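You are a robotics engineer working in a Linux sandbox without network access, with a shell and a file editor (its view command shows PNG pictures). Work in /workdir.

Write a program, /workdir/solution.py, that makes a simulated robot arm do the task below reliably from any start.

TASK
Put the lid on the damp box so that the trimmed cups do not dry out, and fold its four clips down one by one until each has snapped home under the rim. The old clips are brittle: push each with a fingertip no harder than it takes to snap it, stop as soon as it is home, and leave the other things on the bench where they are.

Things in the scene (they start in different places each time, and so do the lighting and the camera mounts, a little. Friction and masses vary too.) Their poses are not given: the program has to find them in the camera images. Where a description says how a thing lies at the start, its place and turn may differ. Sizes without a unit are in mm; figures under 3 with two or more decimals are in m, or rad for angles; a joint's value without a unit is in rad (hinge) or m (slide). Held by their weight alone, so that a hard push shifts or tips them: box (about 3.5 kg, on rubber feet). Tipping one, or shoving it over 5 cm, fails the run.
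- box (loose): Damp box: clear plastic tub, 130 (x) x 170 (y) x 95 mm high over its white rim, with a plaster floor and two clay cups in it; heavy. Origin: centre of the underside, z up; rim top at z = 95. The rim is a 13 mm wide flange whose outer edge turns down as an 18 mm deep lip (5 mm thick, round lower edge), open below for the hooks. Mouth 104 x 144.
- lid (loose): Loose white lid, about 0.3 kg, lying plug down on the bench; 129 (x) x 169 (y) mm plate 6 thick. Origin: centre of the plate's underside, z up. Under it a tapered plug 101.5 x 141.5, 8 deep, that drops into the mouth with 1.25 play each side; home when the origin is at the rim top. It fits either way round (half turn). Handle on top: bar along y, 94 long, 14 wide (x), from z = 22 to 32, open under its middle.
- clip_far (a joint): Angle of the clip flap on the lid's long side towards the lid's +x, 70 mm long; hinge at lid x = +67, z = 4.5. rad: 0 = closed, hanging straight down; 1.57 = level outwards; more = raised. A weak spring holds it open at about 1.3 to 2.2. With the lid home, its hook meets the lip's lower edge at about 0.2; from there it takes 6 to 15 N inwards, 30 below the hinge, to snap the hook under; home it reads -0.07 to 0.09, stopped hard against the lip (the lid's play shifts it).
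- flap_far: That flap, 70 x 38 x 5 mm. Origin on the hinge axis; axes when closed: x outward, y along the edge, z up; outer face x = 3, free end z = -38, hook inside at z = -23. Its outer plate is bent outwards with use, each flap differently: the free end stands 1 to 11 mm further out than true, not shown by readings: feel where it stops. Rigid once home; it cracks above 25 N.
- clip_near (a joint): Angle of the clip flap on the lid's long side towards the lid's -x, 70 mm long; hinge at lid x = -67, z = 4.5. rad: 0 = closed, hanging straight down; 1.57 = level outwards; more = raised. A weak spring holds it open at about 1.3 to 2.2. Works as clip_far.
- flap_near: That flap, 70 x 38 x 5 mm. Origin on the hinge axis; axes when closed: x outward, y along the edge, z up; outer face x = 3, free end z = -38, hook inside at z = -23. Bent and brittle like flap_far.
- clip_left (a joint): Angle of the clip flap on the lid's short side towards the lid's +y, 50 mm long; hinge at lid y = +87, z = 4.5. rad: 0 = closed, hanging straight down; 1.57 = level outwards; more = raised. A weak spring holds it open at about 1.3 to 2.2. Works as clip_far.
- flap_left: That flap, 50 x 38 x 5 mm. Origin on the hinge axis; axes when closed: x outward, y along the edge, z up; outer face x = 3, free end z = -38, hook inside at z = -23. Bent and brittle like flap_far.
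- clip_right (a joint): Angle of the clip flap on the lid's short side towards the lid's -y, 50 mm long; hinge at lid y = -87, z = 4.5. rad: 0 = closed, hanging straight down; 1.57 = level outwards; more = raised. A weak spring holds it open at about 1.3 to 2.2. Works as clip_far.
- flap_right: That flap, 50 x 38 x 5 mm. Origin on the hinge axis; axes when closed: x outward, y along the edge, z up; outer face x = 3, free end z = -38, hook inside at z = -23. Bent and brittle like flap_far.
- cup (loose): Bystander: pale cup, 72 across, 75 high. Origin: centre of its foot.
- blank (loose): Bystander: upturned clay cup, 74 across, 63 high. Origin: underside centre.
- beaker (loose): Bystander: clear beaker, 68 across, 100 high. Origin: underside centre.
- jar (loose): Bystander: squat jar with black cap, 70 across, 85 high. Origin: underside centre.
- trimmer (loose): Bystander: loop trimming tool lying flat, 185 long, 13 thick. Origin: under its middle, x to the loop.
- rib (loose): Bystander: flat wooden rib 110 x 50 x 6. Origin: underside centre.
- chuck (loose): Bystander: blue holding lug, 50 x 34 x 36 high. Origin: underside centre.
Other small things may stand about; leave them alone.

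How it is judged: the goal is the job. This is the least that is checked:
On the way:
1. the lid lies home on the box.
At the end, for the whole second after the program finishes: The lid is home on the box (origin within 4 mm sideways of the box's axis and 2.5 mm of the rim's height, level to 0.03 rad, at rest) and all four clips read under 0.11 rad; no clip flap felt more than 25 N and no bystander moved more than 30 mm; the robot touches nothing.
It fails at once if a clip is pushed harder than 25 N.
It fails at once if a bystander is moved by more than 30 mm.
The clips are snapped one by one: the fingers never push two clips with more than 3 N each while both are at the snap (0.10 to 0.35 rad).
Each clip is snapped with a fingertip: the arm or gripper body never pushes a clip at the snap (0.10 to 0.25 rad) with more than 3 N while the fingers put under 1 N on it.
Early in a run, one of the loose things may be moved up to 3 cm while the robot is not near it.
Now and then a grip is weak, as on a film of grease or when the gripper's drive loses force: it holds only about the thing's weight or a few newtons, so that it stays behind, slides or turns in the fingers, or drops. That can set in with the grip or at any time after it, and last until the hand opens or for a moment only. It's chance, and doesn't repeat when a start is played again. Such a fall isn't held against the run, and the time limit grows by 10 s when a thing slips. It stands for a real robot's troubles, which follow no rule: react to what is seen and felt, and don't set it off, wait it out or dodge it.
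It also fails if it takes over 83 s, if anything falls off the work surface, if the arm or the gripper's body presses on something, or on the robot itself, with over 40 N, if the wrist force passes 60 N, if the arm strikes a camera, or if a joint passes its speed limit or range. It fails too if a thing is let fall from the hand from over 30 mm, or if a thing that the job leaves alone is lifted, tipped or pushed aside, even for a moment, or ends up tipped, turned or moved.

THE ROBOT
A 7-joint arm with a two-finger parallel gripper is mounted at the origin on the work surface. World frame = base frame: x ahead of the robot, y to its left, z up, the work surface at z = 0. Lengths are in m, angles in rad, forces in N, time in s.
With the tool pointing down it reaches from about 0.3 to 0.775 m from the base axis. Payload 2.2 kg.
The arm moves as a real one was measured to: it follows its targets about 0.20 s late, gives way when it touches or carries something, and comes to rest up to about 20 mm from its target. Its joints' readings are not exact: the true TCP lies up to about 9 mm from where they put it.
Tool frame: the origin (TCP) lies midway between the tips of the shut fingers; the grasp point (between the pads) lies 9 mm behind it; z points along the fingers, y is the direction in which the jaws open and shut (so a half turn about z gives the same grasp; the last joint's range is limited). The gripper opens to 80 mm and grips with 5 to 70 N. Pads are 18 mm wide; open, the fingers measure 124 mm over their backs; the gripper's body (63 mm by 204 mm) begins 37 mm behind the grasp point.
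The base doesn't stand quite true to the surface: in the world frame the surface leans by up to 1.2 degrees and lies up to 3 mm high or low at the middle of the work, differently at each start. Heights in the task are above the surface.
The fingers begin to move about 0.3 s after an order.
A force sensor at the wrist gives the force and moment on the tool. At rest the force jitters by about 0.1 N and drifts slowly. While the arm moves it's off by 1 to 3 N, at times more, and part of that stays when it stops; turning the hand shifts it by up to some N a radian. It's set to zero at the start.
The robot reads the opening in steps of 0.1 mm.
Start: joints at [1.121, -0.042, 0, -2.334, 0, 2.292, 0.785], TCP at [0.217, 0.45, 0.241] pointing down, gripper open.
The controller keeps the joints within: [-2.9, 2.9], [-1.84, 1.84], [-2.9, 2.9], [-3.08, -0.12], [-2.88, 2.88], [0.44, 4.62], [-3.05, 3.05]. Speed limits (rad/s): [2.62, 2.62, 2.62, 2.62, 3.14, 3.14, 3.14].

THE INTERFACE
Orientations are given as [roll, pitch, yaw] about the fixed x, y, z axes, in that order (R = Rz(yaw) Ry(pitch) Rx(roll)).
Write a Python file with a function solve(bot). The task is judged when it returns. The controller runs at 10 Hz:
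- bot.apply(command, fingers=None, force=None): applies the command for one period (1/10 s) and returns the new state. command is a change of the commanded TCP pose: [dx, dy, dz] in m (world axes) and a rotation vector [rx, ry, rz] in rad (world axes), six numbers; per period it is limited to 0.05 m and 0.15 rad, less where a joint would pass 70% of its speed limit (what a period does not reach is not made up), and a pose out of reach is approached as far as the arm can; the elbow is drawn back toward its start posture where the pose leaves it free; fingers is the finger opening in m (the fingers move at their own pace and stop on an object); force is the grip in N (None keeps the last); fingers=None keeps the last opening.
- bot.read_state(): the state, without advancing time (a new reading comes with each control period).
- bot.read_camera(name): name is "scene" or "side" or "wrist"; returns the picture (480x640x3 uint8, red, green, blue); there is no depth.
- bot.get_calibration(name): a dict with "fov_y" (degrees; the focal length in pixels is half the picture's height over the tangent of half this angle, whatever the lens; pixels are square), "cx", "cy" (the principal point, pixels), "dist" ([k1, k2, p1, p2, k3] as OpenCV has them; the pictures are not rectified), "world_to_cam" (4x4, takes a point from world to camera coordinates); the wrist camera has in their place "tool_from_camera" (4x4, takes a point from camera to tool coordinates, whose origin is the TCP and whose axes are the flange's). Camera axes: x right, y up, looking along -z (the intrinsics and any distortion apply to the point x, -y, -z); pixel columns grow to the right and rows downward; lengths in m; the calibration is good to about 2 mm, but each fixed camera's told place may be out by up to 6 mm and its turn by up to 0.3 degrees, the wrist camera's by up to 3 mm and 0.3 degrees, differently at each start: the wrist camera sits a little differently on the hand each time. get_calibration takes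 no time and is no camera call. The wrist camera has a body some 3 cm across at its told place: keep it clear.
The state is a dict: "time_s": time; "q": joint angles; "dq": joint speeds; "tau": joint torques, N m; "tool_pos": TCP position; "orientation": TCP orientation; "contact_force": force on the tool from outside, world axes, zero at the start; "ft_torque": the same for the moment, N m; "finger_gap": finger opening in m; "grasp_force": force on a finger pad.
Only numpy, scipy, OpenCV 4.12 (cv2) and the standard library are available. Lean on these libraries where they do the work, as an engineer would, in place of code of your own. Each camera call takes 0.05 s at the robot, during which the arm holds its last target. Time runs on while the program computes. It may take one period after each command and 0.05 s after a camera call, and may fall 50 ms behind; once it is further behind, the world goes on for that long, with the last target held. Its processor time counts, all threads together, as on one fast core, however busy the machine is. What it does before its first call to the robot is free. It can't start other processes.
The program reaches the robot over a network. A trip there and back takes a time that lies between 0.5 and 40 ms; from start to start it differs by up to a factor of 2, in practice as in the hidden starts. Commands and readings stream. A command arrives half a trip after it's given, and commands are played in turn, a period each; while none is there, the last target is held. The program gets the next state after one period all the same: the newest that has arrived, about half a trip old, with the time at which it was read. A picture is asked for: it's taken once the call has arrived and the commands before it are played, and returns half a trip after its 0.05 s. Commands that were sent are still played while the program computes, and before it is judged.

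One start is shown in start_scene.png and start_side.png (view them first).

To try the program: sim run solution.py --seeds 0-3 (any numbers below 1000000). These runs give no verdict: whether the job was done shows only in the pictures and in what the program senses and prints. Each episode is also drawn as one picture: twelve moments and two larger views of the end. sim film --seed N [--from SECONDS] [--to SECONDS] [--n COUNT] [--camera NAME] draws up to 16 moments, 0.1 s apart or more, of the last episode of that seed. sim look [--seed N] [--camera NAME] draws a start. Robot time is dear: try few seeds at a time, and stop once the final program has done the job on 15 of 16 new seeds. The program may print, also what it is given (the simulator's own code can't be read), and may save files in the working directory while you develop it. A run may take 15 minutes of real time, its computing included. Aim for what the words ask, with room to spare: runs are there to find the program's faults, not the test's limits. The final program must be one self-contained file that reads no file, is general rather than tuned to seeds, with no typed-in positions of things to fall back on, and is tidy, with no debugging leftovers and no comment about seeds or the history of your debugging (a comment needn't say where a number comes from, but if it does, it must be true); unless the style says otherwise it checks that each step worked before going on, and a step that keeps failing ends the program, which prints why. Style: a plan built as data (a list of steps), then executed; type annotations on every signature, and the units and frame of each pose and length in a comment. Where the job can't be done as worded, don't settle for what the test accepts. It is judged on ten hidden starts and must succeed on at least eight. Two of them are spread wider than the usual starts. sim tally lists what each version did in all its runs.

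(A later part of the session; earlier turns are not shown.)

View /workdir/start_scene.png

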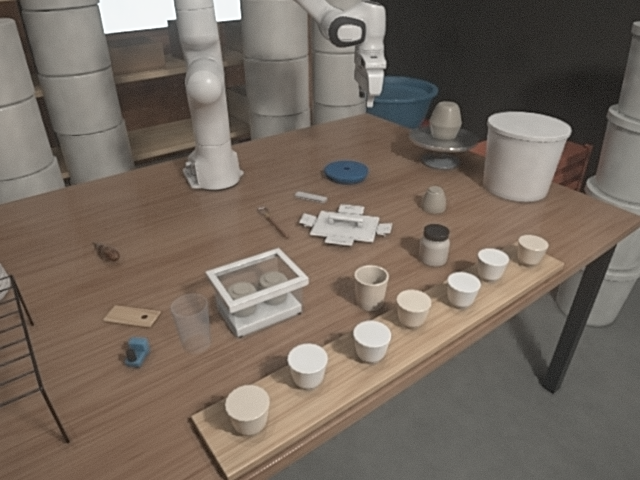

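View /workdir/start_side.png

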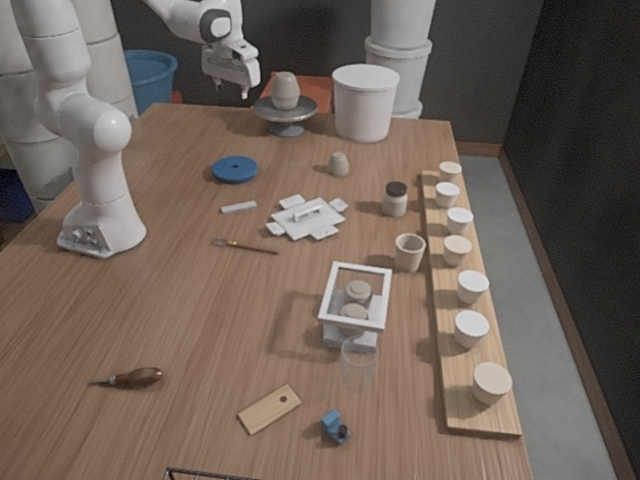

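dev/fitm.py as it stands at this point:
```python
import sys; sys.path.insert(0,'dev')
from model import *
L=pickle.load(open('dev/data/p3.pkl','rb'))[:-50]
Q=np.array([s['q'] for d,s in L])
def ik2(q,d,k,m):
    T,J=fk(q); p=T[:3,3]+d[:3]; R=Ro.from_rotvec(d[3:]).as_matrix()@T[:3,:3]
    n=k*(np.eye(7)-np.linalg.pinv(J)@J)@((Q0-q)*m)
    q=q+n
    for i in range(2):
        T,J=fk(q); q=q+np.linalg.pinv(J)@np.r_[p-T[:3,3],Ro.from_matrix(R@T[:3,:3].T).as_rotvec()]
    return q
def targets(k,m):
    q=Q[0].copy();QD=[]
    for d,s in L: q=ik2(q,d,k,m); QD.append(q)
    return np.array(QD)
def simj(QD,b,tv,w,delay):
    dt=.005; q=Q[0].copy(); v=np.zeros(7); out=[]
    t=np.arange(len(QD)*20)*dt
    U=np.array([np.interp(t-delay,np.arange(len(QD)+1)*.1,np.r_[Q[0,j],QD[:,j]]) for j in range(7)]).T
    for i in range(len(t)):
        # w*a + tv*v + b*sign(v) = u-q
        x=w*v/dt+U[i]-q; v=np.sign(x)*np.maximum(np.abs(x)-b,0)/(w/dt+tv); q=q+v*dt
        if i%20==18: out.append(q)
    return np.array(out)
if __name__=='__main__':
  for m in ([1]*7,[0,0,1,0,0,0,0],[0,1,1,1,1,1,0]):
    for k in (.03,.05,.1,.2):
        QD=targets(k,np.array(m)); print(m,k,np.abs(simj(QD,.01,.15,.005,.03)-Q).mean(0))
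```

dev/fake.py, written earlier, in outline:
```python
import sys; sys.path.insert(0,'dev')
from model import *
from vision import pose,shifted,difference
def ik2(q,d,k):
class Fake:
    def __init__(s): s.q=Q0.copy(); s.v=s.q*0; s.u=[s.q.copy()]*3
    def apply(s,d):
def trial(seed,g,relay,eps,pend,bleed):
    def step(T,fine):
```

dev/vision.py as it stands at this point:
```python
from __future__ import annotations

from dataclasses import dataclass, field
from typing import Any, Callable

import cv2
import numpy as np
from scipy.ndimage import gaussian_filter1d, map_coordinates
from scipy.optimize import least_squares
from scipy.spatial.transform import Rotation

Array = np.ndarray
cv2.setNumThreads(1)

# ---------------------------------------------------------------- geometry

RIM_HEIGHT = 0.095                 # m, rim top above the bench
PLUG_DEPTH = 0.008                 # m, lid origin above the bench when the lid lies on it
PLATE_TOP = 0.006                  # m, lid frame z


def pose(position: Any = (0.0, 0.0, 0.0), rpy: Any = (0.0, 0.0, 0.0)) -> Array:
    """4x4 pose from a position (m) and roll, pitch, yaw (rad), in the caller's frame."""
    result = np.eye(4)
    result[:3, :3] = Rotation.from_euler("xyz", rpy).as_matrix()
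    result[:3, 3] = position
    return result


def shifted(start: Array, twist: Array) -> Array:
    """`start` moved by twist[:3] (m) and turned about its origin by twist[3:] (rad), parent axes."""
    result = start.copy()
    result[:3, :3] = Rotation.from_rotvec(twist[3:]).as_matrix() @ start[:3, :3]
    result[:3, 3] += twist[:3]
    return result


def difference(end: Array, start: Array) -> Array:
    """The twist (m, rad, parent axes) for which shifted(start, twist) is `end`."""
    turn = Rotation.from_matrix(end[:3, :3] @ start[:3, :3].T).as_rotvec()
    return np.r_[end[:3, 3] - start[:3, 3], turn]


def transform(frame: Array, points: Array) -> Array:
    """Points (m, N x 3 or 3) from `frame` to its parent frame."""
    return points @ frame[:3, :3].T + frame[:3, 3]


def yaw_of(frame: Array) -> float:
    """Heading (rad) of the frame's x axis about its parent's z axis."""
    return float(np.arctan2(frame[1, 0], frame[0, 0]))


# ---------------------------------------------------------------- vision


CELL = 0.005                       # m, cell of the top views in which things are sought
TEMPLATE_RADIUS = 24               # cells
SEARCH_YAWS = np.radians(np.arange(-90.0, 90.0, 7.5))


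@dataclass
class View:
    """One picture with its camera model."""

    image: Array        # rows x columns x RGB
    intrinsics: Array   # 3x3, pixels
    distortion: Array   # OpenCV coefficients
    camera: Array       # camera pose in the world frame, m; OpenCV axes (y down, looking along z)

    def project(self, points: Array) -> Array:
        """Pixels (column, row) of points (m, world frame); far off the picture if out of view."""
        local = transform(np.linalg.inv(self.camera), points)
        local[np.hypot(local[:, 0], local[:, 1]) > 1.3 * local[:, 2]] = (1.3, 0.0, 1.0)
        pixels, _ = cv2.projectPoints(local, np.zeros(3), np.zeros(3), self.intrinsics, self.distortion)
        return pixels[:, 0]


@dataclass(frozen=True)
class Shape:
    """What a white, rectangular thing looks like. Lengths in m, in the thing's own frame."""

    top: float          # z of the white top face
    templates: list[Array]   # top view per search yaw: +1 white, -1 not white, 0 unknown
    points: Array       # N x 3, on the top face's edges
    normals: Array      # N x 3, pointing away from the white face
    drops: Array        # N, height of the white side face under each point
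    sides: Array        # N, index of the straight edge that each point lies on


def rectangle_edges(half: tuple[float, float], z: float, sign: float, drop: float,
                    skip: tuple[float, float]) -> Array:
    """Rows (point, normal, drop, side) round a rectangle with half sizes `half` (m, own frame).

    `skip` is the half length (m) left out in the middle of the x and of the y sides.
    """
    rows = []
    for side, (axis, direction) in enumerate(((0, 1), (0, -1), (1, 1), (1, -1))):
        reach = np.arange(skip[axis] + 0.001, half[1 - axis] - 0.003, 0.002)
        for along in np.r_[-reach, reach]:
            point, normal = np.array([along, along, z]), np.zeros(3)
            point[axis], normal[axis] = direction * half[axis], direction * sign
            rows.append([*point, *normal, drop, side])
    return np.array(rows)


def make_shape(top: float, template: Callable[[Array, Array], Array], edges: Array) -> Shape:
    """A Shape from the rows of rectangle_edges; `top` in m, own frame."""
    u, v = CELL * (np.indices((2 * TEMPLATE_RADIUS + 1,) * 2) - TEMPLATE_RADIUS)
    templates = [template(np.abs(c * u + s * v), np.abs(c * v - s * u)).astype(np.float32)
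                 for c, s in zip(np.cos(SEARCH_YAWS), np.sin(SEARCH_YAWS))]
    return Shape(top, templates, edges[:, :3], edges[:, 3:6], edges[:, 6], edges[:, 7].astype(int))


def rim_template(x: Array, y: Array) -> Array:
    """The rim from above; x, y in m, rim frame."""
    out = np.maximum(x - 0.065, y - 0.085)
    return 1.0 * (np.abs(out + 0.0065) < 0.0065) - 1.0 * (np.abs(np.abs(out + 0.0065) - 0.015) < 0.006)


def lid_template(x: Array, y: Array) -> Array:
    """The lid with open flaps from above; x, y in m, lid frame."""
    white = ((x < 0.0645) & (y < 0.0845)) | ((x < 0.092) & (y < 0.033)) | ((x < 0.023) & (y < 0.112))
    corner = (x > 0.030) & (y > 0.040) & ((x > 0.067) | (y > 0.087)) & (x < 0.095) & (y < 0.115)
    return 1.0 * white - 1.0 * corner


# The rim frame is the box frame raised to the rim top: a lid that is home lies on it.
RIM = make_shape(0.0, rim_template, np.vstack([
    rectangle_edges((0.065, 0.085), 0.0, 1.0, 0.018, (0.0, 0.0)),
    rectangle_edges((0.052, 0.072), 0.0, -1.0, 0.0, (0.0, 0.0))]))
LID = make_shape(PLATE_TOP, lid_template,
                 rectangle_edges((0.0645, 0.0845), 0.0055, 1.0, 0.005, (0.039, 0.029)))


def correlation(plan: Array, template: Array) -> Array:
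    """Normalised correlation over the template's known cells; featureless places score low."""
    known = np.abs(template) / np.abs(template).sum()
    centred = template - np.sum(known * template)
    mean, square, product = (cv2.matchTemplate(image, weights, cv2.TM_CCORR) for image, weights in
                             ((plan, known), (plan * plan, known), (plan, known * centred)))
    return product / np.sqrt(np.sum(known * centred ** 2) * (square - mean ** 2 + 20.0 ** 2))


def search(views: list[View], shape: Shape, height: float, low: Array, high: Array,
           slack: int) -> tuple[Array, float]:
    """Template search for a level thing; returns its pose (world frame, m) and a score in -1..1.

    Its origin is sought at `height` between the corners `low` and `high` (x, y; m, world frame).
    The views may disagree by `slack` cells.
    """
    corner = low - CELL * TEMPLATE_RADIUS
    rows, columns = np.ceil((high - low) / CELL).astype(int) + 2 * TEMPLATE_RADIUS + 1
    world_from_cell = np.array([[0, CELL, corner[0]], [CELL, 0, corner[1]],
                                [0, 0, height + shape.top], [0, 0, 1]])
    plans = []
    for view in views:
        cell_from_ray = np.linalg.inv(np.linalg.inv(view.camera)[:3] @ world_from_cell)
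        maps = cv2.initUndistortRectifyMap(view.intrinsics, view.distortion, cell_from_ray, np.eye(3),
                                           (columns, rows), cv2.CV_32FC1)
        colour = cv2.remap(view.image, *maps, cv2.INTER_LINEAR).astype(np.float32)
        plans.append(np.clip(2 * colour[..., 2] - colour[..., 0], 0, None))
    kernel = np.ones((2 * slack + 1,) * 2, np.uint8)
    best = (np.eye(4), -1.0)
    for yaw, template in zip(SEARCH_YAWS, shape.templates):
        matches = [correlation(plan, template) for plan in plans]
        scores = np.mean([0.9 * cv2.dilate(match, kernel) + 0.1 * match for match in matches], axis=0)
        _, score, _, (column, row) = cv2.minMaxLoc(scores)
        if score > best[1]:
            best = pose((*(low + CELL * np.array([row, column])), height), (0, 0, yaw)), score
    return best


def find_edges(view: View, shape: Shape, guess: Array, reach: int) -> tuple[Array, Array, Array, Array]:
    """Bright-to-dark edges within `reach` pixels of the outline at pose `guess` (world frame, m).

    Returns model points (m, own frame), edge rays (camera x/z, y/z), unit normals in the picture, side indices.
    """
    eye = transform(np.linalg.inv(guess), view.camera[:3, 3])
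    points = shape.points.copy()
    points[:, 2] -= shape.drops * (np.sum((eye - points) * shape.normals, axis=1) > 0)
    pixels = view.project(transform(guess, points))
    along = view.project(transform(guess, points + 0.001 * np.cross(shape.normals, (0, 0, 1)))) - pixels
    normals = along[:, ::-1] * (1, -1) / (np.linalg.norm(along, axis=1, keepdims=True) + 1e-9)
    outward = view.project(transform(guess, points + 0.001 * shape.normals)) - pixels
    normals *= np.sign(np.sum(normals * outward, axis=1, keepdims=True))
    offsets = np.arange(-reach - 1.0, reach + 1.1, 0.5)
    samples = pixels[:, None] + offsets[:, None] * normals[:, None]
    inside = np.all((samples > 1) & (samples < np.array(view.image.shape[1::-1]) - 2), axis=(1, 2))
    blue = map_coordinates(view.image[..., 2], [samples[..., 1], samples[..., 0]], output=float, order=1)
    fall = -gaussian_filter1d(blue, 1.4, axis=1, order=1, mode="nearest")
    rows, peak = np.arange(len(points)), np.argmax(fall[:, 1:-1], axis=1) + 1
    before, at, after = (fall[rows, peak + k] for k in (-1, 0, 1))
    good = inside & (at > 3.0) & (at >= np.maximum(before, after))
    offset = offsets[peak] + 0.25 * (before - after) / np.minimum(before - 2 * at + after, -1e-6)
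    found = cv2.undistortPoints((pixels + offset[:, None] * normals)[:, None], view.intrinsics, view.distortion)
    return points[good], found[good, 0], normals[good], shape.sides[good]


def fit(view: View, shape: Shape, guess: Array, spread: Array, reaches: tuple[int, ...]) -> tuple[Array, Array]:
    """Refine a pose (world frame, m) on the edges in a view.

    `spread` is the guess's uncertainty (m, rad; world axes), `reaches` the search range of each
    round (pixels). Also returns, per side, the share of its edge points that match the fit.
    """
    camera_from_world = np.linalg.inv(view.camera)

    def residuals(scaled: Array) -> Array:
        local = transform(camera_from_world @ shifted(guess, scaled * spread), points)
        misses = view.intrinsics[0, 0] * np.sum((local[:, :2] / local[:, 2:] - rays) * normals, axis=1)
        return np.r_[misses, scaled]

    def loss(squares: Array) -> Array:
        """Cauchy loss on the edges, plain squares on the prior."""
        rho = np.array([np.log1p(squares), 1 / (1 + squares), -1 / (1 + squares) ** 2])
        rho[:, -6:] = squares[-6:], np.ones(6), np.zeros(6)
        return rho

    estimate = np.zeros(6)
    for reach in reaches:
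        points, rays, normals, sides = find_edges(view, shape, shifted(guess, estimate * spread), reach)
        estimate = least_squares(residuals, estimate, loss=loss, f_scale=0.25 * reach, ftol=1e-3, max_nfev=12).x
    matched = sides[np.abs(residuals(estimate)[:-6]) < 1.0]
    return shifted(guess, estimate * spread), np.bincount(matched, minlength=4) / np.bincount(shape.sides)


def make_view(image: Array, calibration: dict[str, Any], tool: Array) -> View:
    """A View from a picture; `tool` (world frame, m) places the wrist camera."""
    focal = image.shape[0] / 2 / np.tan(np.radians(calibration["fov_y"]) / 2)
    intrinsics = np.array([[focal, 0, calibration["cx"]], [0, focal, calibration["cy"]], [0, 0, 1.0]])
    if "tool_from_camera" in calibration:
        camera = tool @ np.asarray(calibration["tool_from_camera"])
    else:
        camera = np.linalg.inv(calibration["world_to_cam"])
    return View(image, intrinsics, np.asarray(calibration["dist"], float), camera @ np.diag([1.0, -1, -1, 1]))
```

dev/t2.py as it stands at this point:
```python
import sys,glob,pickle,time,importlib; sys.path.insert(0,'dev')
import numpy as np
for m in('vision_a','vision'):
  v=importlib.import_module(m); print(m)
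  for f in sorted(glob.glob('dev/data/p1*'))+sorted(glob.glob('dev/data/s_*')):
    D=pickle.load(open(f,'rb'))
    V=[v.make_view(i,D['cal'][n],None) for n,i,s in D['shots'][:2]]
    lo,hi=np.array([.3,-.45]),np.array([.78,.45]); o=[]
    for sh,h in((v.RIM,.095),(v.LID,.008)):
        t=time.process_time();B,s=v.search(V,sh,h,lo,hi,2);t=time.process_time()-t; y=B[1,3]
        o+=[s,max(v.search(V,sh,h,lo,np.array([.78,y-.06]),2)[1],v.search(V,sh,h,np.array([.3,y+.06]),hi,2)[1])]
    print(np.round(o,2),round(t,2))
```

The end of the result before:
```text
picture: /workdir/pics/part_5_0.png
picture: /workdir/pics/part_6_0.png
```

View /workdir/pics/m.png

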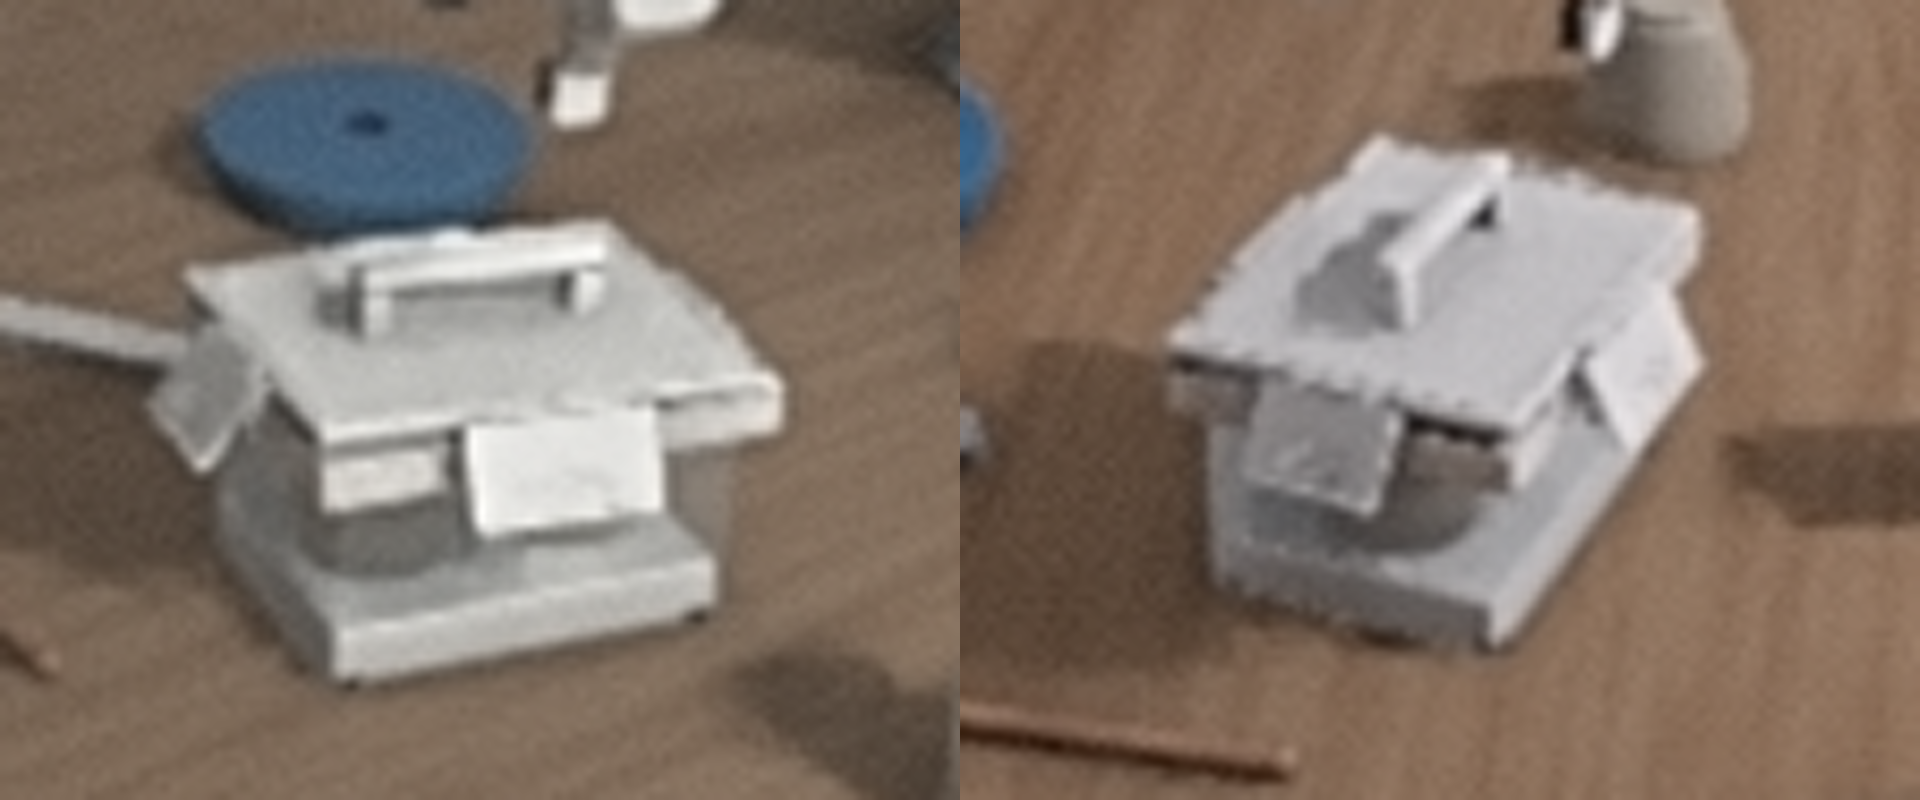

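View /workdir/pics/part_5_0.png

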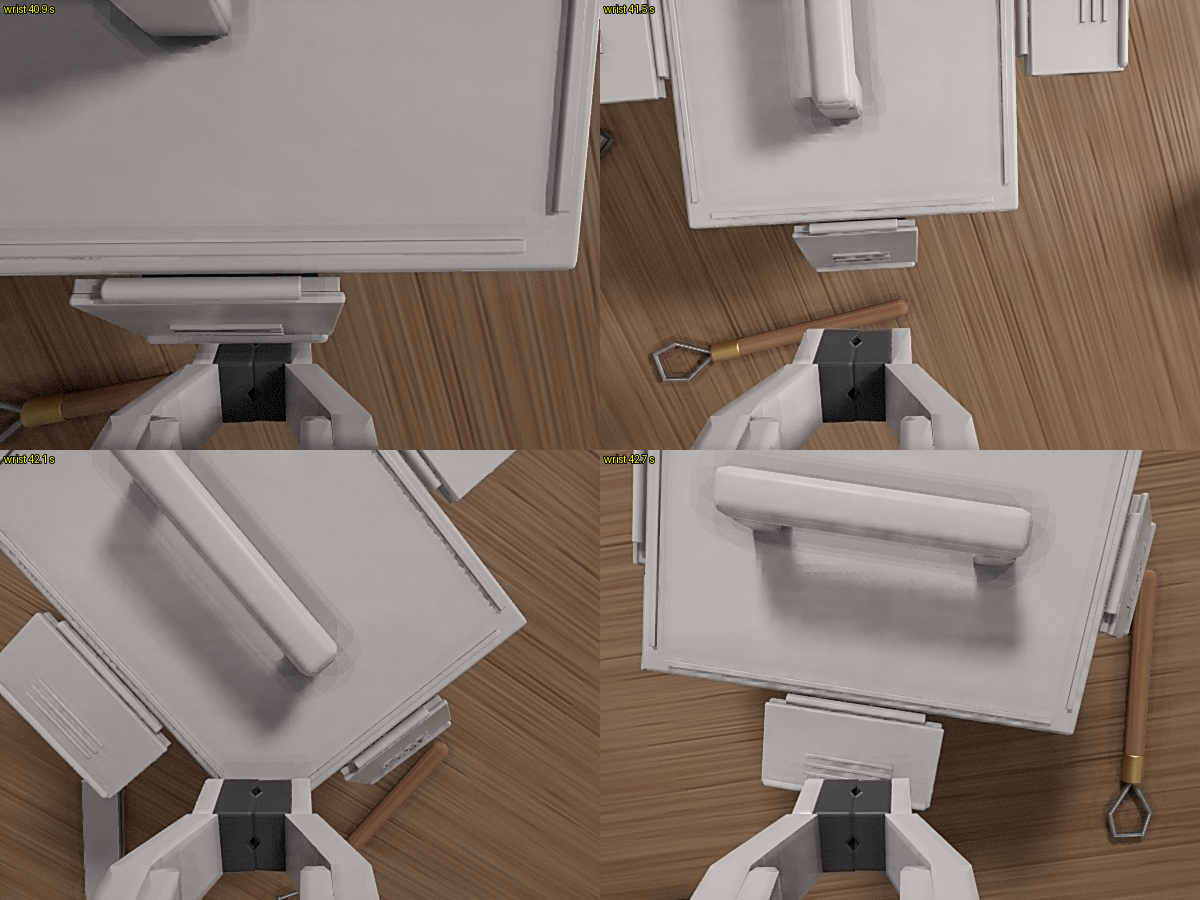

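```bash
cd /workdir; cat > dev/fitm4.py <<'E'
import sys; sys.path.insert(0,'dev')
from fitm import ik2,fk,np,pickle,least_squares
from functools import lru_cache
def prep(L):
    out=[];t=None
    for d,s in L:
        if t is not None:
            for _ in range(int(round((s['time_s']-t)/.1))-1): out.append((np.zeros(6),out[-1][1]))
        out.append((np.array(d),s)); t=s['time_s']
    return out
Ls=[prep(pickle.load(open('dev/data/p3.pkl','rb'))[:195]),prep([(c,s) for c,k,s in pickle.load(open('dev/data/r_324541.pkl','rb'))['log'] if s['time_s']<14.05])]
Qs=[np.array([s['q'] for d,s in L]) for L in Ls]; JJs=[np.array([fk(q)[1] for q in Q]) for Q in Qs]
@lru_cache(None)
def tg(k,n):
    q=Qs[n][0].copy();QD=[]
    for d,s in Ls[n]: q=ik2(q,d,k,np.eye(7)[2]); QD.append(q)
    return np.array(QD)
def simc(X,n):
    Q,JJ=Qs[n],JJs[n]
    B=len(X); dt=.005; N=len(Q); t=np.arange(N*20)*dt
    U=np.array([[np.interp(t-x[1],np.arange(N+1)*.1,np.r_[Q[0,j],tg(x[0],n)[:,j]]) for j in range(7)] for x in X]).transpose(2,0,1)
    q=np.tile(Q[0],(B,1)); v=q*0; out=[]; E=np.eye(7)
    for i in range(N*20):
        if i%20==0:
            J=JJ[i//20]; A=J[:3].T@J[:3]; R=J[3:].T@J[3:]
            g=lambda a:X[:,a,None,None]
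            K=g(2)*A+g(3)*R+X[:,6:13,None]*E; Dm=g(4)*A+g(5)*R+X[:,13:20,None]*E; M=g(34)*A+X[:,27:34,None]*E
            H=M/dt+Dm; Hd=np.einsum('bii->bi',H); F=X[:,20:27]
        r=np.einsum('bij,bj->bi',K,U[i]-q)+np.einsum('bij,bj->bi',M,v)/dt
        v=v.copy()
        for it in range(2):
          for j in range(7):
            x=r[:,j]-(H[:,j]*v).sum(1)+Hd[:,j]*v[:,j]; v[:,j]=np.sign(x)*np.maximum(np.abs(x)-F[:,j],0)/Hd[:,j]
        q=q+v*dt
        if i%20==18: out.append(q)
    return np.array(out).transpose(1,0,2)
x0=np.load('dev/data/joint.npy')
def R(Z):
    o=[]
    for n in(0,1):
        r=(simc(x0*np.exp(Z),n)-Qs[n]); r2=np.einsum('nij,bnj->bni',JJs[n][:,:3],r)*6
        o+=[r.reshape(len(Z),-1),r2.reshape(len(Z),-1)]
    return np.hstack(o+[Z*.01])
def jac(z): r=R(np.vstack([z,z+.02*np.eye(len(z))])); return ((r[1:]-r[0])/.02).T
r=least_squares(lambda z:R(z[None])[0],x0*0,jac,max_nfev=25,loss='soft_l1',f_scale=.005); x=x0*np.exp(r.x)
print(x[:6],x[6:13],x[13:20],x[20:27],x[27:],sep='\n'); np.save('dev/data/joint.npy',x)
for n in (0,1): print(np.abs(simc(x[None],n)[0]-Qs[n]).mean(0))
S=simc(x[None],1)[0]
np.set_printoptions(precision=1)
for i in range(108,140): print((fk(Qs[1][i])[0][:3,3]*1e3),(fk(S[i])[0][:3,3]*1e3),fk(tg(x[0],1)[i])[0][:3,3]*1e3)
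E
python3 dev/fitm4.py
```

```text
[  0.0788   0.0541 129.679    3.5512   5.9276   0.5744]
[16.5262 42.398  34.6344 12.392  61.0631 58.2924  4.7762]
[5.9841 9.4772 7.5647 4.5187 3.3309 7.2808 0.7996]
[0.2979 0.7339 0.5932 0.4646 1.3573 1.2794 0.1196]
[0.4262 1.1664 0.1298 0.0695 0.4005 0.635  0.0534 1.742 ]
[0.0048 0.005  0.0041 0.0018 0.0044 0.0028 0.0054]
[0.0164 0.0089 0.0169 0.002  0.0055 0.0023 0.0042]
[508.  174.8 143.3] [511.3 172.5 151.3] [524.4 175.2 139.4]
[510.8 174.2 139.7] [513.6 171.8 148. ] [525.1 175.  137.7]
[512.9 173.5 135.6] [515.7 171.4 144.2] [524.9 176.3 138. ]
[514.  173.4 132.6] [517.  171.8 141.3] [523.1 176.9 140. ]
[514.2 174.3 131.5] [517.3 173.1 140.1] [521.1 176.4 142.9]
[514.3 175.8 131.9] [517.2 174.6 140.2] [521.  175.1 143.7]
[514.4 176.8 132.2] [517.2 175.2 140.4] [520.9 172.9 143.3]
[514.6 176.3 132.2] [517.5 174.3 140.4] [520.6 171.4 142.9]
[515.2 174.5 132.1] [518.1 172.7 140.3] [520.4 171.8 143. ]
[515.8 172.8 132. ] [518.5 171.3 140.2] [519.8 173.7 143.3]
[515.9 172.3 132. ] [518.5 171.4 140.2] [519.2 175.7 143.5]
[515.5 173.3 131.9] [517.9 172.9 140.2] [519.  176.5 143.7]
[514.9 175.1 131.9] [517.3 174.8 140.2] [519.4 175.3 143.9]
[514.6 176.1 131.9] [517.  175.7 140.2] [520.1 173.2 144.1]
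[514.8 175.3 131.8] [517.2 174.9 140.2] [520.6 171.9 144.4]
[515.5 173.2 131.8] [517.9 173.  140.1] [520.4 172.6 144.6]
[516.1 171.2 131.7] [518.4 171.4 140.2] [519.6 175.1 144.9]
[516.2 171.1 131.7] [518.4 171.6 140.4] [518.9 177.5 145.1]
[515.7 172.8 131.8] [518.  173.3 140.7] [518.7 178.  145.3]
[514.9 175.3 132.1] [517.4 175.5 141. ] [519.4 176.2 145.5]
[514.6 176.6 132.4] [517.1 176.6 141.3] [520.4 173.3 145.7]
[515.  175.6 132.7] [517.6 175.4 141.6] [521.  171.6 145.8]
[515.9 173.2 132.9] [518.5 173.  141.8] [521.  172.8 142.2]
[516.6 171.1 132.9] [519.1 171.3 141.8] [519.4 175.5 138.1]
[516.7 171.1 132.9] [519.3 171.8 141.9] [517.5 177.8 134.2]
[515.9 172.9 132.4] [519.2 174.1 141.9] [516.7 178.  131. ]
[514.2 175.4 130.5] [518.5 176.6 140.6] [517.  175.8 128.4]
[512.9 176.6 127.5] [517.6 177.5 138. ] [518.7 172.7 127.4]
[512.9 175.3 124.6] [517.5 176.  135.1] [520.5 171.3 127.5]
[514.3 173.7 123.1] [518.4 173.3 132.9] [521.4 172.8 128.4]
Traceback (most recent call last):
  File "/workdir/dev/fitm4.py", line 50, in <module>
    for i in range(108,140): print((fk(Qs[1][i])[0][:3,3]*1e3),(fk(S[i])[0][:3,3]*1e3),fk(tg(x[0],1)[i])[0][:3,3]*1e3)
                                       ~~~~~^^^
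IndexError: index 138 is out of bounds for axis 0 with size 138
```

```bash
cd /workdir; cat > dev/fake3.py <<'E'
import sys; sys.path.insert(0,'dev')
from fake import *
from multiprocessing import Pool
def trial(seed,g,Bv,gain,lag):
    rs=np.random.RandomState(seed); f=Fake(); ref=[fk(Q0)[0]]*5; off=np.zeros(6); I=np.zeros(6); Bv=np.array(Bv)*1e-3; gain=np.array(gain)
    def step(T,fine):
        nonlocal off,I
        Tm,J=fk(f.q); n=int(lag); a=lag-n; e=(1-a)*difference(ref[-1-n],Tm)+a*difference(ref[-2-n],Tm)
        if fine:
            I=I+g*e; Jp=np.linalg.pinv(J)
            new=I+J@np.clip(gain*(Jp@(e+difference(T,ref[-2]))),-Bv,Bv)
        else: I=I*.8; new=.5*(off+I)
        f.apply(difference(T,ref[-1])+new-off); off=new; ref.append(T)
    def go(T,n,fine):
        T0=ref[-1]; d=difference(T,T0)
        for u in np.linspace(0,1,n+1)[1:]: step(shifted(T0,d*(3*u*u-2*u**3)),fine)
    out=[]
    for k in range(3):
        p=np.array([rs.uniform(.42,.68),rs.uniform(0,.3)*(-1)**k,.16]); T=pose(p,(np.pi,0,rs.uniform(1,2)))
        go(T,18,False); go(T,4,False); T=shifted(T,np.r_[0,0,-.03,0,0,0]); go(T,6,True); E=[]
        for i in range(16):
            step(T,True); e=difference(T,fk(f.q)[0]); E.append(np.hypot(*e[:2])+.07*abs(e[5])+.5*abs(e[2]))
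        out.append(E)
    return np.array(out)*1e3
B0=[10,10,6,11,16,16,16]
def run(a):
    E=np.vstack([trial(s,*a) for s in range(6)]); return a,E.mean(0)[1::3].round(1),E.max(0)[1::3].round(1)
A=[(.07,B0,np.array(B0)/7,2.3)]
for g in(.07,.12,.18):
  for gain in([.4,1.4,.4,1.4,1.4,1.4,1],[.7,1.4,.7,1.4,2,2,1.4],[0,1,0,1,1,1,1],[.5,2,.5,2,2,2,1]):
    for lag in(2.3,): A.append((g,B0,gain,lag))
for r in Pool(4).map(run,A): print(*r)
E
OMP_NUM_THREADS=1 python3 dev/fake3.py
```

```bash
cd /workdir; cat > dev/a4.py <<'E'
import sys,pickle,glob; sys.path.insert(0,'dev')
from vision import *
np.set_printoptions(precision=2,suppress=True,linewidth=200)
D=pickle.load(open('dev/data/s_317649.pkl','rb')); n,i,s=D['shots'][2]
D2=pickle.load(open('dev/data/p1_0.pkl','rb')); i2=D2['shots'][-3][1]
a=np.hstack([i[330:480,20:150,::-1],i[330:480,400:530,::-1],i2[330:480,190:350,::-1]])
a=(255*(a/255)**.7).astype(np.uint8)
cv2.imwrite('pics/m.png',cv2.resize(a,None,fx=4.5,fy=4.5,interpolation=cv2.INTER_CUBIC))
E
python3 dev/a4.py
```

View /workdir/pics/m.png

```text
(0.07, [10, 10, 6, 11, 16, 16, 16], array([1.4286, 1.4286, 0.8571, 1.5714, 2.2857, 2.2857, 2.2857]), 2.3) [2.5 1.8 1.6 1.7 1.5] [4.1 4.6 2.7 2.9 2.9]
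(0.07, [10, 10, 6, 11, 16, 16, 16], [0.4, 1.4, 0.4, 1.4, 1.4, 1.4, 1], 2.3) [2.7 2.2 1.5 1.5 1.5] [4.  3.8 2.6 2.6 2.6]
(0.07, [10, 10, 6, 11, 16, 16, 16], [0.7, 1.4, 0.7, 1.4, 2, 2, 1.4], 2.3) [2.6 1.9 1.6 1.5 1.7] [3.8 4.1 2.4 2.3 2.4]
(0.07, [10, 10, 6, 11, 16, 16, 16], [0, 1, 0, 1, 1, 1, 1], 2.3) [2.9 2.  1.5 1.7 1.7] [4.1 3.1 2.7 2.8 2.8]
(0.07, [10, 10, 6, 11, 16, 16, 16], [0.5, 2, 0.5, 2, 2, 2, 1], 2.3) [2.5 2.1 1.6 1.3 1.5] [3.7 5.1 3.9 2.5 2.4]
(0.12, [10, 10, 6, 11, 16, 16, 16], [0.4, 1.4, 0.4, 1.4, 1.4, 1.4, 1], 2.3) [2.9 1.8 2.1 2.  2. ] [4.6 4.  3.2 3.  3.6]
(0.12, [10, 10, 6, 11, 16, 16, 16], [0.7, 1.4, 0.7, 1.4, 2, 2, 1.4], 2.3) [2.7 1.8 2.3 2.1 2.1] [4.5 4.2 3.8 3.3 3.2]
(0.12, [10, 10, 6, 11, 16, 16, 16], [0, 1, 0, 1, 1, 1, 1], 2.3) [3.2 2.  2.1 2.3 2.2] [4.5 3.3 3.2 3.1 3.1]
(0.12, [10, 10, 6, 11, 16, 16, 16], [0.5, 2, 0.5, 2, 2, 2, 1], 2.3) [2.7 2.  2.3 2.1 2.1] [4.5 4.4 4.1 3.9 4.4]
(0.18, [10, 10, 6, 11, 16, 16, 16], [0.4, 1.4, 0.4, 1.4, 1.4, 1.4, 1], 2.3) [3.6 2.2 2.9 2.8 2.2] [5.3 3.7 4.8 4.9 3.7]
(0.18, [10, 10, 6, 11, 16, 16, 16], [0.7, 1.4, 0.7, 1.4, 2, 2, 1.4], 2.3) [3.1 2.3 3.3 2.8 2.1] [5.4 3.9 5.3 5.1 4. ]
(0.18, [10, 10, 6, 11, 16, 16, 16], [0, 1, 0, 1, 1, 1, 1], 2.3) [4.1 2.5 2.6 2.7 2.5] [5.7 3.8 3.7 4.  3.9]
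(0.18, [10, 10, 6, 11, 16, 16, 16], [0.5, 2, 0.5, 2, 2, 2, 1], 2.3) [3.3 2.4 3.4 3.1 2.3] [5.4 3.7 5.2 4.8 4.2]
```

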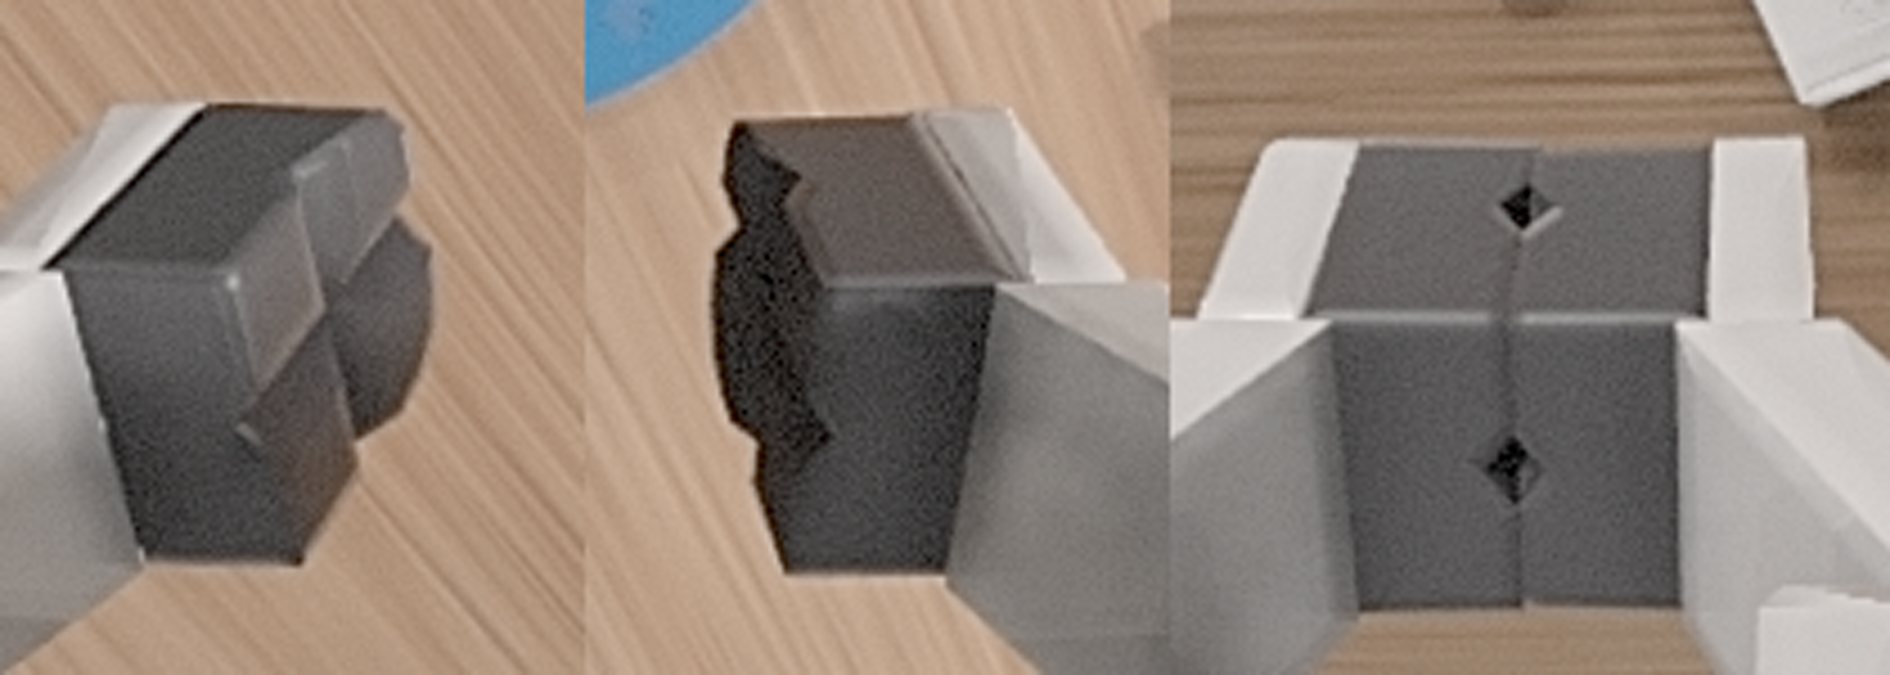

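```bash
cd /workdir; python3 - <<'E'
s=open('dev/vision.py').read()
a=s.index('@dataclass(frozen=True)\nclass Shape'); b=s.index('def rim_template')
s=s[:a]+'''@dataclass(frozen=True)
class Outline:
    """Bright-to-dark edges of a thing, as points along them. Lengths in m, in the thing's frame."""

    channel: int        # colour channel in which the edges show best
    points: Array       # N x 3
    normals: Array      # N x 3, level, from bright to dark
    drops: Array        # N, height of the bright side face under each point
    sides: Array        # N, index of the side that each point belongs to


@dataclass(frozen=True)
class Shape:
    """What a white, rectangular thing looks like."""

    top: float               # m, z of its top face in its own frame
    templates: list[Array]   # top view per search yaw: +1 white, -1 not white, 0 unknown
    outline: Outline


def make_outline(channel: int, rows: list[list[float]]) -> Outline:
    """An Outline from rows of point (m, own frame), normal, drop (m) and side index."""
    table = np.array(rows)
    return Outline(channel, table[:, :3], table[:, 3:6], table[:, 6], table[:, 7].astype(int))


def rectangle_edges(half: tuple[float, float], z: float, sign: float, drop: float,
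                    skip: tuple[float, float]) -> list[list[float]]:
    """Outline rows for the +x, -x, +y, -y sides of a rectangle of half sizes `half` at `z`.

    Lengths in m, own frame. `sign` is +1 if it is bright inside, -1 if outside; `skip` is the
    half length left out in the middle of the x and of the y sides.
    """
    rows = []
    for side, (axis, direction) in enumerate(((0, 1), (0, -1), (1, 1), (1, -1))):
        stations = np.arange(skip[axis] + 0.001, half[1 - axis] - 0.003, 0.002)
        for along in np.r_[-stations, stations]:
            point, normal = np.array([along, along, z]), np.zeros(3)
            point[axis], normal[axis] = direction * half[axis], direction * sign
            rows.append([*point, *normal, drop, side])
    return rows


def pad_edges() -> list[list[float]]:
    """Outline rows for the front, back and inner edges of the open fingers' pads (m, tool frame)."""
    rows = []
    for finger, sign in enumerate((1, -1)):
        for u in np.linspace(0, 1, 10):
            y = sign * (0.0420 + 0.004 * u)
            rows += [[0.0072, y, 0.0, -1, 0, 0, 0, 3 * finger],
                     [-0.0088, y, -0.018, 1, 0, 0, 0, 3 * finger + 1],
                     [-0.004 - 0.004 * u, sign * 0.0400, 0.0, 0, sign, 0, 0, 3 * finger + 2]]
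    return rows


def turned_templates(template: Callable[[Array, Array], Array]) -> list[Array]:
    """`template`, a function of |x| and |y| (m, own frame), drawn at each search yaw."""
    u, v = CELL * (np.indices((2 * TEMPLATE_RADIUS + 1,) * 2) - TEMPLATE_RADIUS)
    return [template(np.abs(c * u + s * v), np.abs(c * v - s * u)).astype(np.float32)
            for c, s in zip(np.cos(SEARCH_YAWS), np.sin(SEARCH_YAWS))]


'''+s[b:]
a=s.index('RIM = make_shape'); b=s.index('def correlation')
s=s[:a]+'''RIM = Shape(0.0, turned_templates(rim_template),
            make_outline(BLUE, rectangle_edges((0.065, 0.085), 0.0, 1.0, 0.018, (0.0, 0.0))
                         + rectangle_edges((0.052, 0.072), 0.0, -1.0, 0.0, (0.0, 0.0))))
LID = Shape(PLATE_TOP, turned_templates(lid_template),
            make_outline(BLUE, rectangle_edges((0.0642, 0.0842), 0.0055, 1.0, 0.005, (0.039, 0.029))))
PADS = make_outline(RED, pad_edges())


'''+s[b:]
s=s.replace("CELL = 0.005 ","RED, BLUE = 0, 2\nCELL = 0.005 ")
a=s.index('def find_edges'); b=s.index('def make_view')
t=s[a:b].replace('shape: Shape','outline: Outline').replace('shape.points','outline.points').replace('shape.normals','outline.normals').replace('shape.drops','outline.drops').replace('shape.sides','outline.sides').replace('view, shape,','view, outline,').replace('view.image[..., 2]','view.image[..., outline.channel]').replace('blue','profiles').replace("    return shifted(guess, estimate * spread), np.bincount(matched, minlength=4) / np.bincount(outline.sides)","    counts = np.bincount(outline.sides)\n    return shifted(guess, estimate * spread), np.bincount(matched, minlength=len(counts)) / counts")
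open('dev/vision.py','w').write(s[:a]+t+s[b:])
E
cat > dev/a5.py <<'E'
import sys,pickle,glob; sys.path.insert(0,'dev')
from vision import *
np.set_printoptions(precision=2,suppress=True,linewidth=200)
O=[];RR=[]
for f in sorted(glob.glob('dev/data/p1*'))+sorted(glob.glob('dev/data/s_*')):
    D=pickle.load(open(f,'rb')); n,i,s=D['shots'][2]; v=make_view(i,D['cal'][n],np.eye(4))
    T,q=fit(v,PADS,np.eye(4),np.array([.003,.003,.003,.003,.003,.003]),(20,8,4)); O.append(difference(T,np.eye(4))*1e3)
    p,rays,nn,sd=find_edges(v,PADS,T,4); L=transform(np.linalg.inv(v.camera)@T,p); m=429*np.sum((L[:,:2]/L[:,2:]-rays)*nn,1)
    RR.append([np.median(m[sd==k]) for k in range(6)])
    print(f[-12:],O[-1],round(np.linalg.norm(O[-1][:3]),1),q,np.array(RR[-1]))
print(np.mean(O,0),np.mean(RR,0))
E
python3 dev/a5.py
```

```text
ata/p1_0.pkl [-1.58  0.9  -0.83  0.68 -0.94 -0.88] 2.0 [1.  0.  0.8 1.  0.  0.6] [-0.18   nan -0.33 -0.29 -3.51 -0.92]
ata/p1_1.pkl [-0.87 -2.27 -1.04  1.75 -0.22 -2.15] 2.6 [1.  0.  1.  1.  0.  0.5] [ 0.12  0.9  -0.15 -0.1    nan -0.2 ]
s_301034.pkl [-0.47 -1.36 -0.9  -1.15 -0.77  2.78] 1.7 [1.  0.  0.8 1.  0.  0.6] [-0.29 -4.95 -0.19 -0.04 -4.8  -0.79]
s_305069.pkl [-2.55  0.56  1.37 -1.97 -0.91  3.21] 3.0 [1.  0.  0.8 1.  0.  0.6] [-0.35 -4.81 -0.35 -0.15 -3.58 -1.02]
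s_311648.pkl [ 1.31 -0.37 -2.31  0.2  -0.37  0.03] 2.7 [1.  0.  1.  1.  0.  0.6] [-0.05   nan -0.11  0.04 -2.96 -0.39]
s_314571.pkl [-0.12  1.13 -1.35 -0.18 -0.82  1.04] 1.8 [1.  0.  0.8 1.  0.  0.7] [-0.16 -4.99 -0.37 -0.18 -5.14 -0.69]
s_317404.pkl [-2.23  0.2   0.32 -0.82 -0.75  1.96] 2.3 [1.  0.  0.9 1.  0.  0.7] [-0.25 -4.92 -0.23 -0.1  -5.01 -0.54]
s_317649.pkl [ 0.27 -0.02 -1.01 -0.59 -1.03  1.17] 1.0 [1.  0.  0.7 1.  0.  0.6] [-0.17 -4.96 -0.54 -0.3  -3.39 -0.77]
s_324034.pkl [ 0.44 -0.11  2.7   0.03 -1.18 -0.06] 2.7 [1.  0.  0.9 1.  0.  0.6] [-0.25 -4.86 -0.58 -0.43 -2.76 -0.81]
s_330754.pkl [ 3.21  0.56  1.68  0.63 -1.22 -0.47] 3.7 [0.  1.  0.9 0.  1.  0.6] [-4.68 -0.26  0.01 -3.33 -0.13 -0.18]
s_331476.pkl [ 0.02 -1.03 -0.43 -0.03 -1.04  0.42] 1.1 [1.  0.  0.9 1.  0.  0.7] [-0.3  -4.85 -0.36 -0.34 -3.33 -0.61]
s_335493.pkl [ 0.1   0.69 -2.37  1.74 -0.75 -1.92] 2.5 [1.  0.  0.8 1.  0.  0.8] [-0.11 -4.87 -0.3  -0.23 -4.99 -0.56]
s_345085.pkl [-0.15  1.   -0.74  0.43 -0.82  0.07] 1.3 [1.  0.  0.9 1.  0.  0.7] [-0.25 -4.93 -0.35 -0.17 -5.1  -0.63]
s_354686.pkl [-1.7  -2.08  1.18  1.78 -0.77 -1.83] 2.9 [1.  0.  0.9 1.  0.  0.7] [-0.06   nan -0.34 -0.31 -5.04 -0.46]
[-0.31 -0.16 -0.27  0.18 -0.83  0.24] [-0.5    nan -0.3  -0.42   nan -0.61]
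numpy/_core/fromnumeric.py:3860: RuntimeWarning: Mean of empty slice.
  return _methods._mean(a, axis=axis, dtype=dtype,
numpy/_core/_methods.py:144: RuntimeWarning: invalid value encountered in scalar divide
  ret = ret.dtype.type(ret / rcount)
```

```bash
cd /workdir; sed -i 's/\[-0.0088, y, -0.018/[-0.0080, y, -0.018/; s/\[0.0072, y, 0.0,/[0.0071, y, 0.0,/; s/\[-0.004 - 0.004 \* u, sign \* 0.0400/[-0.0035 - 0.003 * u, sign * 0.0400/' dev/vision.py; python3 dev/a5.py
```

```text
ata/p1_0.pkl [-1.6   0.89 -0.63  2.19 -1.24 -0.9 ] 1.9 [1.  0.  1.  1.  1.  0.7] [-0.44 -2.51 -0.31 -0.27 -0.12 -0.39]
ata/p1_1.pkl [-0.29 -2.22 -0.28  2.   -1.25 -0.82] 2.3 [0.  1.  1.  0.  1.  0.5] [-3.21 -0.39 -0.11 -3.78 -0.06 -0.11]
s_301034.pkl [-0.35 -1.35 -0.45  1.78 -1.62 -0.3 ] 1.5 [0.  1.  1.  1.  0.  0.7] [-2.19 -0.52 -0.27 -0.39 -2.85 -0.6 ]
s_305069.pkl [-2.38  0.58  1.59  1.33 -1.33  0.61] 2.9 [0.  1.  1.  1.  1.  0.7] [-1.85 -0.63 -0.27 -0.22 -0.24 -0.17]
s_311648.pkl [ 2.   -0.37 -1.82  1.03 -1.41 -0.16] 2.7 [0.  1.  1.  0.  1.  0.7] [-3.52 -0.3  -0.16 -3.13 -0.09 -0.13]
s_314571.pkl [-0.22  1.15 -0.83  1.41 -1.94  0.54] 1.4 [0.6 0.5 0.9 1.  0.  0.6] [-0.95 -1.16 -0.39 -0.47 -2.53 -1.  ]
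s_317404.pkl [-2.2   0.23  0.78  1.64 -1.7   0.13] 2.3 [0.  1.  1.  1.  0.  0.7] [-1.61 -0.65 -0.33 -0.48 -2.76 -0.78]
s_317649.pkl [ 0.43  0.   -0.78  3.72 -1.41 -1.37] 0.9 [0.  0.9 1.  1.  1.  0.8] [-1.78 -0.68 -0.16 -0.22 -0.05 -0.25]
s_324034.pkl [ 0.49 -0.09  2.82  3.64 -1.08 -0.81] 2.9 [1.  0.  1.  1.  1.  0.8] [-0.76 -1.4  -0.12 -0.04  0.05 -0.05]
s_330754.pkl [ 2.26  0.57  1.79  1.21 -1.31  1.52] 2.9 [0.  0.9 1.  1.  1.  0.8] [-1.58 -0.68 -0.14 -0.06 -0.08 -0.28]
s_331476.pkl [ 0.05 -1.01 -0.21  3.48 -1.39 -0.45] 1.0 [0.4 0.3 1.  1.  1.  0.8] [-1.07 -1.18 -0.32 -0.15 -0.07 -0.38]
s_335493.pkl [ 0.61  0.69 -1.98  1.93 -1.62 -0.61] 2.2 [0.  1.  1.  0.  1.  0.7] [-2.34 -0.46 -0.25 -2.85 -0.24 -0.25]
s_345085.pkl [-0.22  1.02 -0.15  1.43 -2.24 -0.14] 1.1 [0.2 0.9 0.9 0.9 0.1 0.5] [-1.18 -0.95 -0.52 -0.89 -1.32 -1.04]
s_354686.pkl [-1.7  -2.09  1.71  1.76 -2.09 -0.2 ] 3.2 [1.  0.  0.9 0.  0.7 0.5] [-0.66 -1.57 -0.36 -1.42 -0.9  -0.87]
[-0.22 -0.14  0.11  2.04 -1.54 -0.21] [-1.65 -0.94 -0.27 -1.03 -0.8  -0.45]
```

```bash
cd /workdir; sed -i 's/\[-0.0080, y, -0.018/[-0.0072, y, -0.018/' dev/vision.py; python3 dev/a5.py
```

```text
ata/p1_0.pkl [-1.48  0.92 -1.01  4.37  0.55 -1.61] 2.0 [1.  1.  1.  1.  0.3 0.8] [-0.23 -0.2   0.16  0.68  1.29  0.37]
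ata/p1_1.pkl [-1.17 -2.23 -0.28  2.02 -1.75 -1.6 ] 2.5 [1.  1.  1.  1.  1.  0.5] [-0.24 -0.51 -0.19 -0.62 -0.46 -1.18]
s_301034.pkl [-0.5  -1.37 -0.71 -1.81 -0.87  2.78] 1.6 [1.  1.  1.  1.  1.  0.7] [-0.19 -0.17 -0.05 -0.11 -0.25 -0.26]
s_305069.pkl [-2.47  0.57  1.09  1.02  0.8   1.53] 2.8 [1.  1.  1.  0.  1.  0.6] [-0.15 -0.15  0.19  1.13  0.57  0.51]
s_311648.pkl [ 1.19 -0.36 -1.86  1.23 -1.62  0.28] 2.2 [1.  1.  1.  1.  1.  0.7] [-0.44 -0.53 -0.24 -0.2  -0.23 -0.47]
s_314571.pkl [-0.11  1.11 -1.26 -1.23 -0.41  0.98] 1.7 [1.  1.  1.  1.  1.  0.8] [ 0.05  0.15  0.04 -0.16 -0.29 -0.14]
s_317404.pkl [-2.22  0.19  0.43 -1.97 -0.51  1.94] 2.3 [1.  1.  1.  1.  1.  0.9] [-0.06 -0.03 -0.01 -0.17 -0.35 -0.18]
s_317649.pkl [ 0.34  0.01 -1.21  2.67  0.76  0.04] 1.3 [1.  1.  1.  0.7 0.2 0.9] [-0.11 -0.1   0.3   0.8   1.35  0.4 ]
s_324034.pkl [ 0.6  -0.1   2.38  1.66  0.99 -0.89] 2.5 [1. 1. 1. 1. 0. 1.] [-0.02  0.01  0.39  0.41  2.07  0.66]
s_330754.pkl [2.07 0.57 1.36 0.53 1.12 1.01] 2.5 [1.  1.  1.  0.  1.  0.8] [0.05 0.   0.35 1.6  0.62 0.34]
s_331476.pkl [ 0.12 -1.01 -0.66  1.93  1.02 -0.47] 1.2 [1.  1.  1.  1.  0.  0.9] [-0.06 -0.01  0.21  0.59  1.74  0.4 ]
s_335493.pkl [ 0.08  0.68 -2.19  1.46 -0.83 -1.94] 2.3 [1.  1.  1.  1.  1.  0.8] [-0.06 -0.14 -0.04 -0.25 -0.16 -0.18]
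s_345085.pkl [-0.12  1.   -0.73  0.11  0.03 -0.11] 1.2 [1.  1.  1.  1.  1.  0.9] [-0.01 -0.07  0.11  0.05  0.02  0.07]
s_354686.pkl [-1.67 -2.08  1.22  2.01 -0.14 -2.1 ] 2.9 [1.  1.  1.  1.  1.  0.9] [ 0.05 -0.07  0.16 -0.06 -0.04 -0.02]
[-0.38 -0.15 -0.25  1.   -0.06 -0.01] [-0.1  -0.13  0.1   0.26  0.42  0.02]
```

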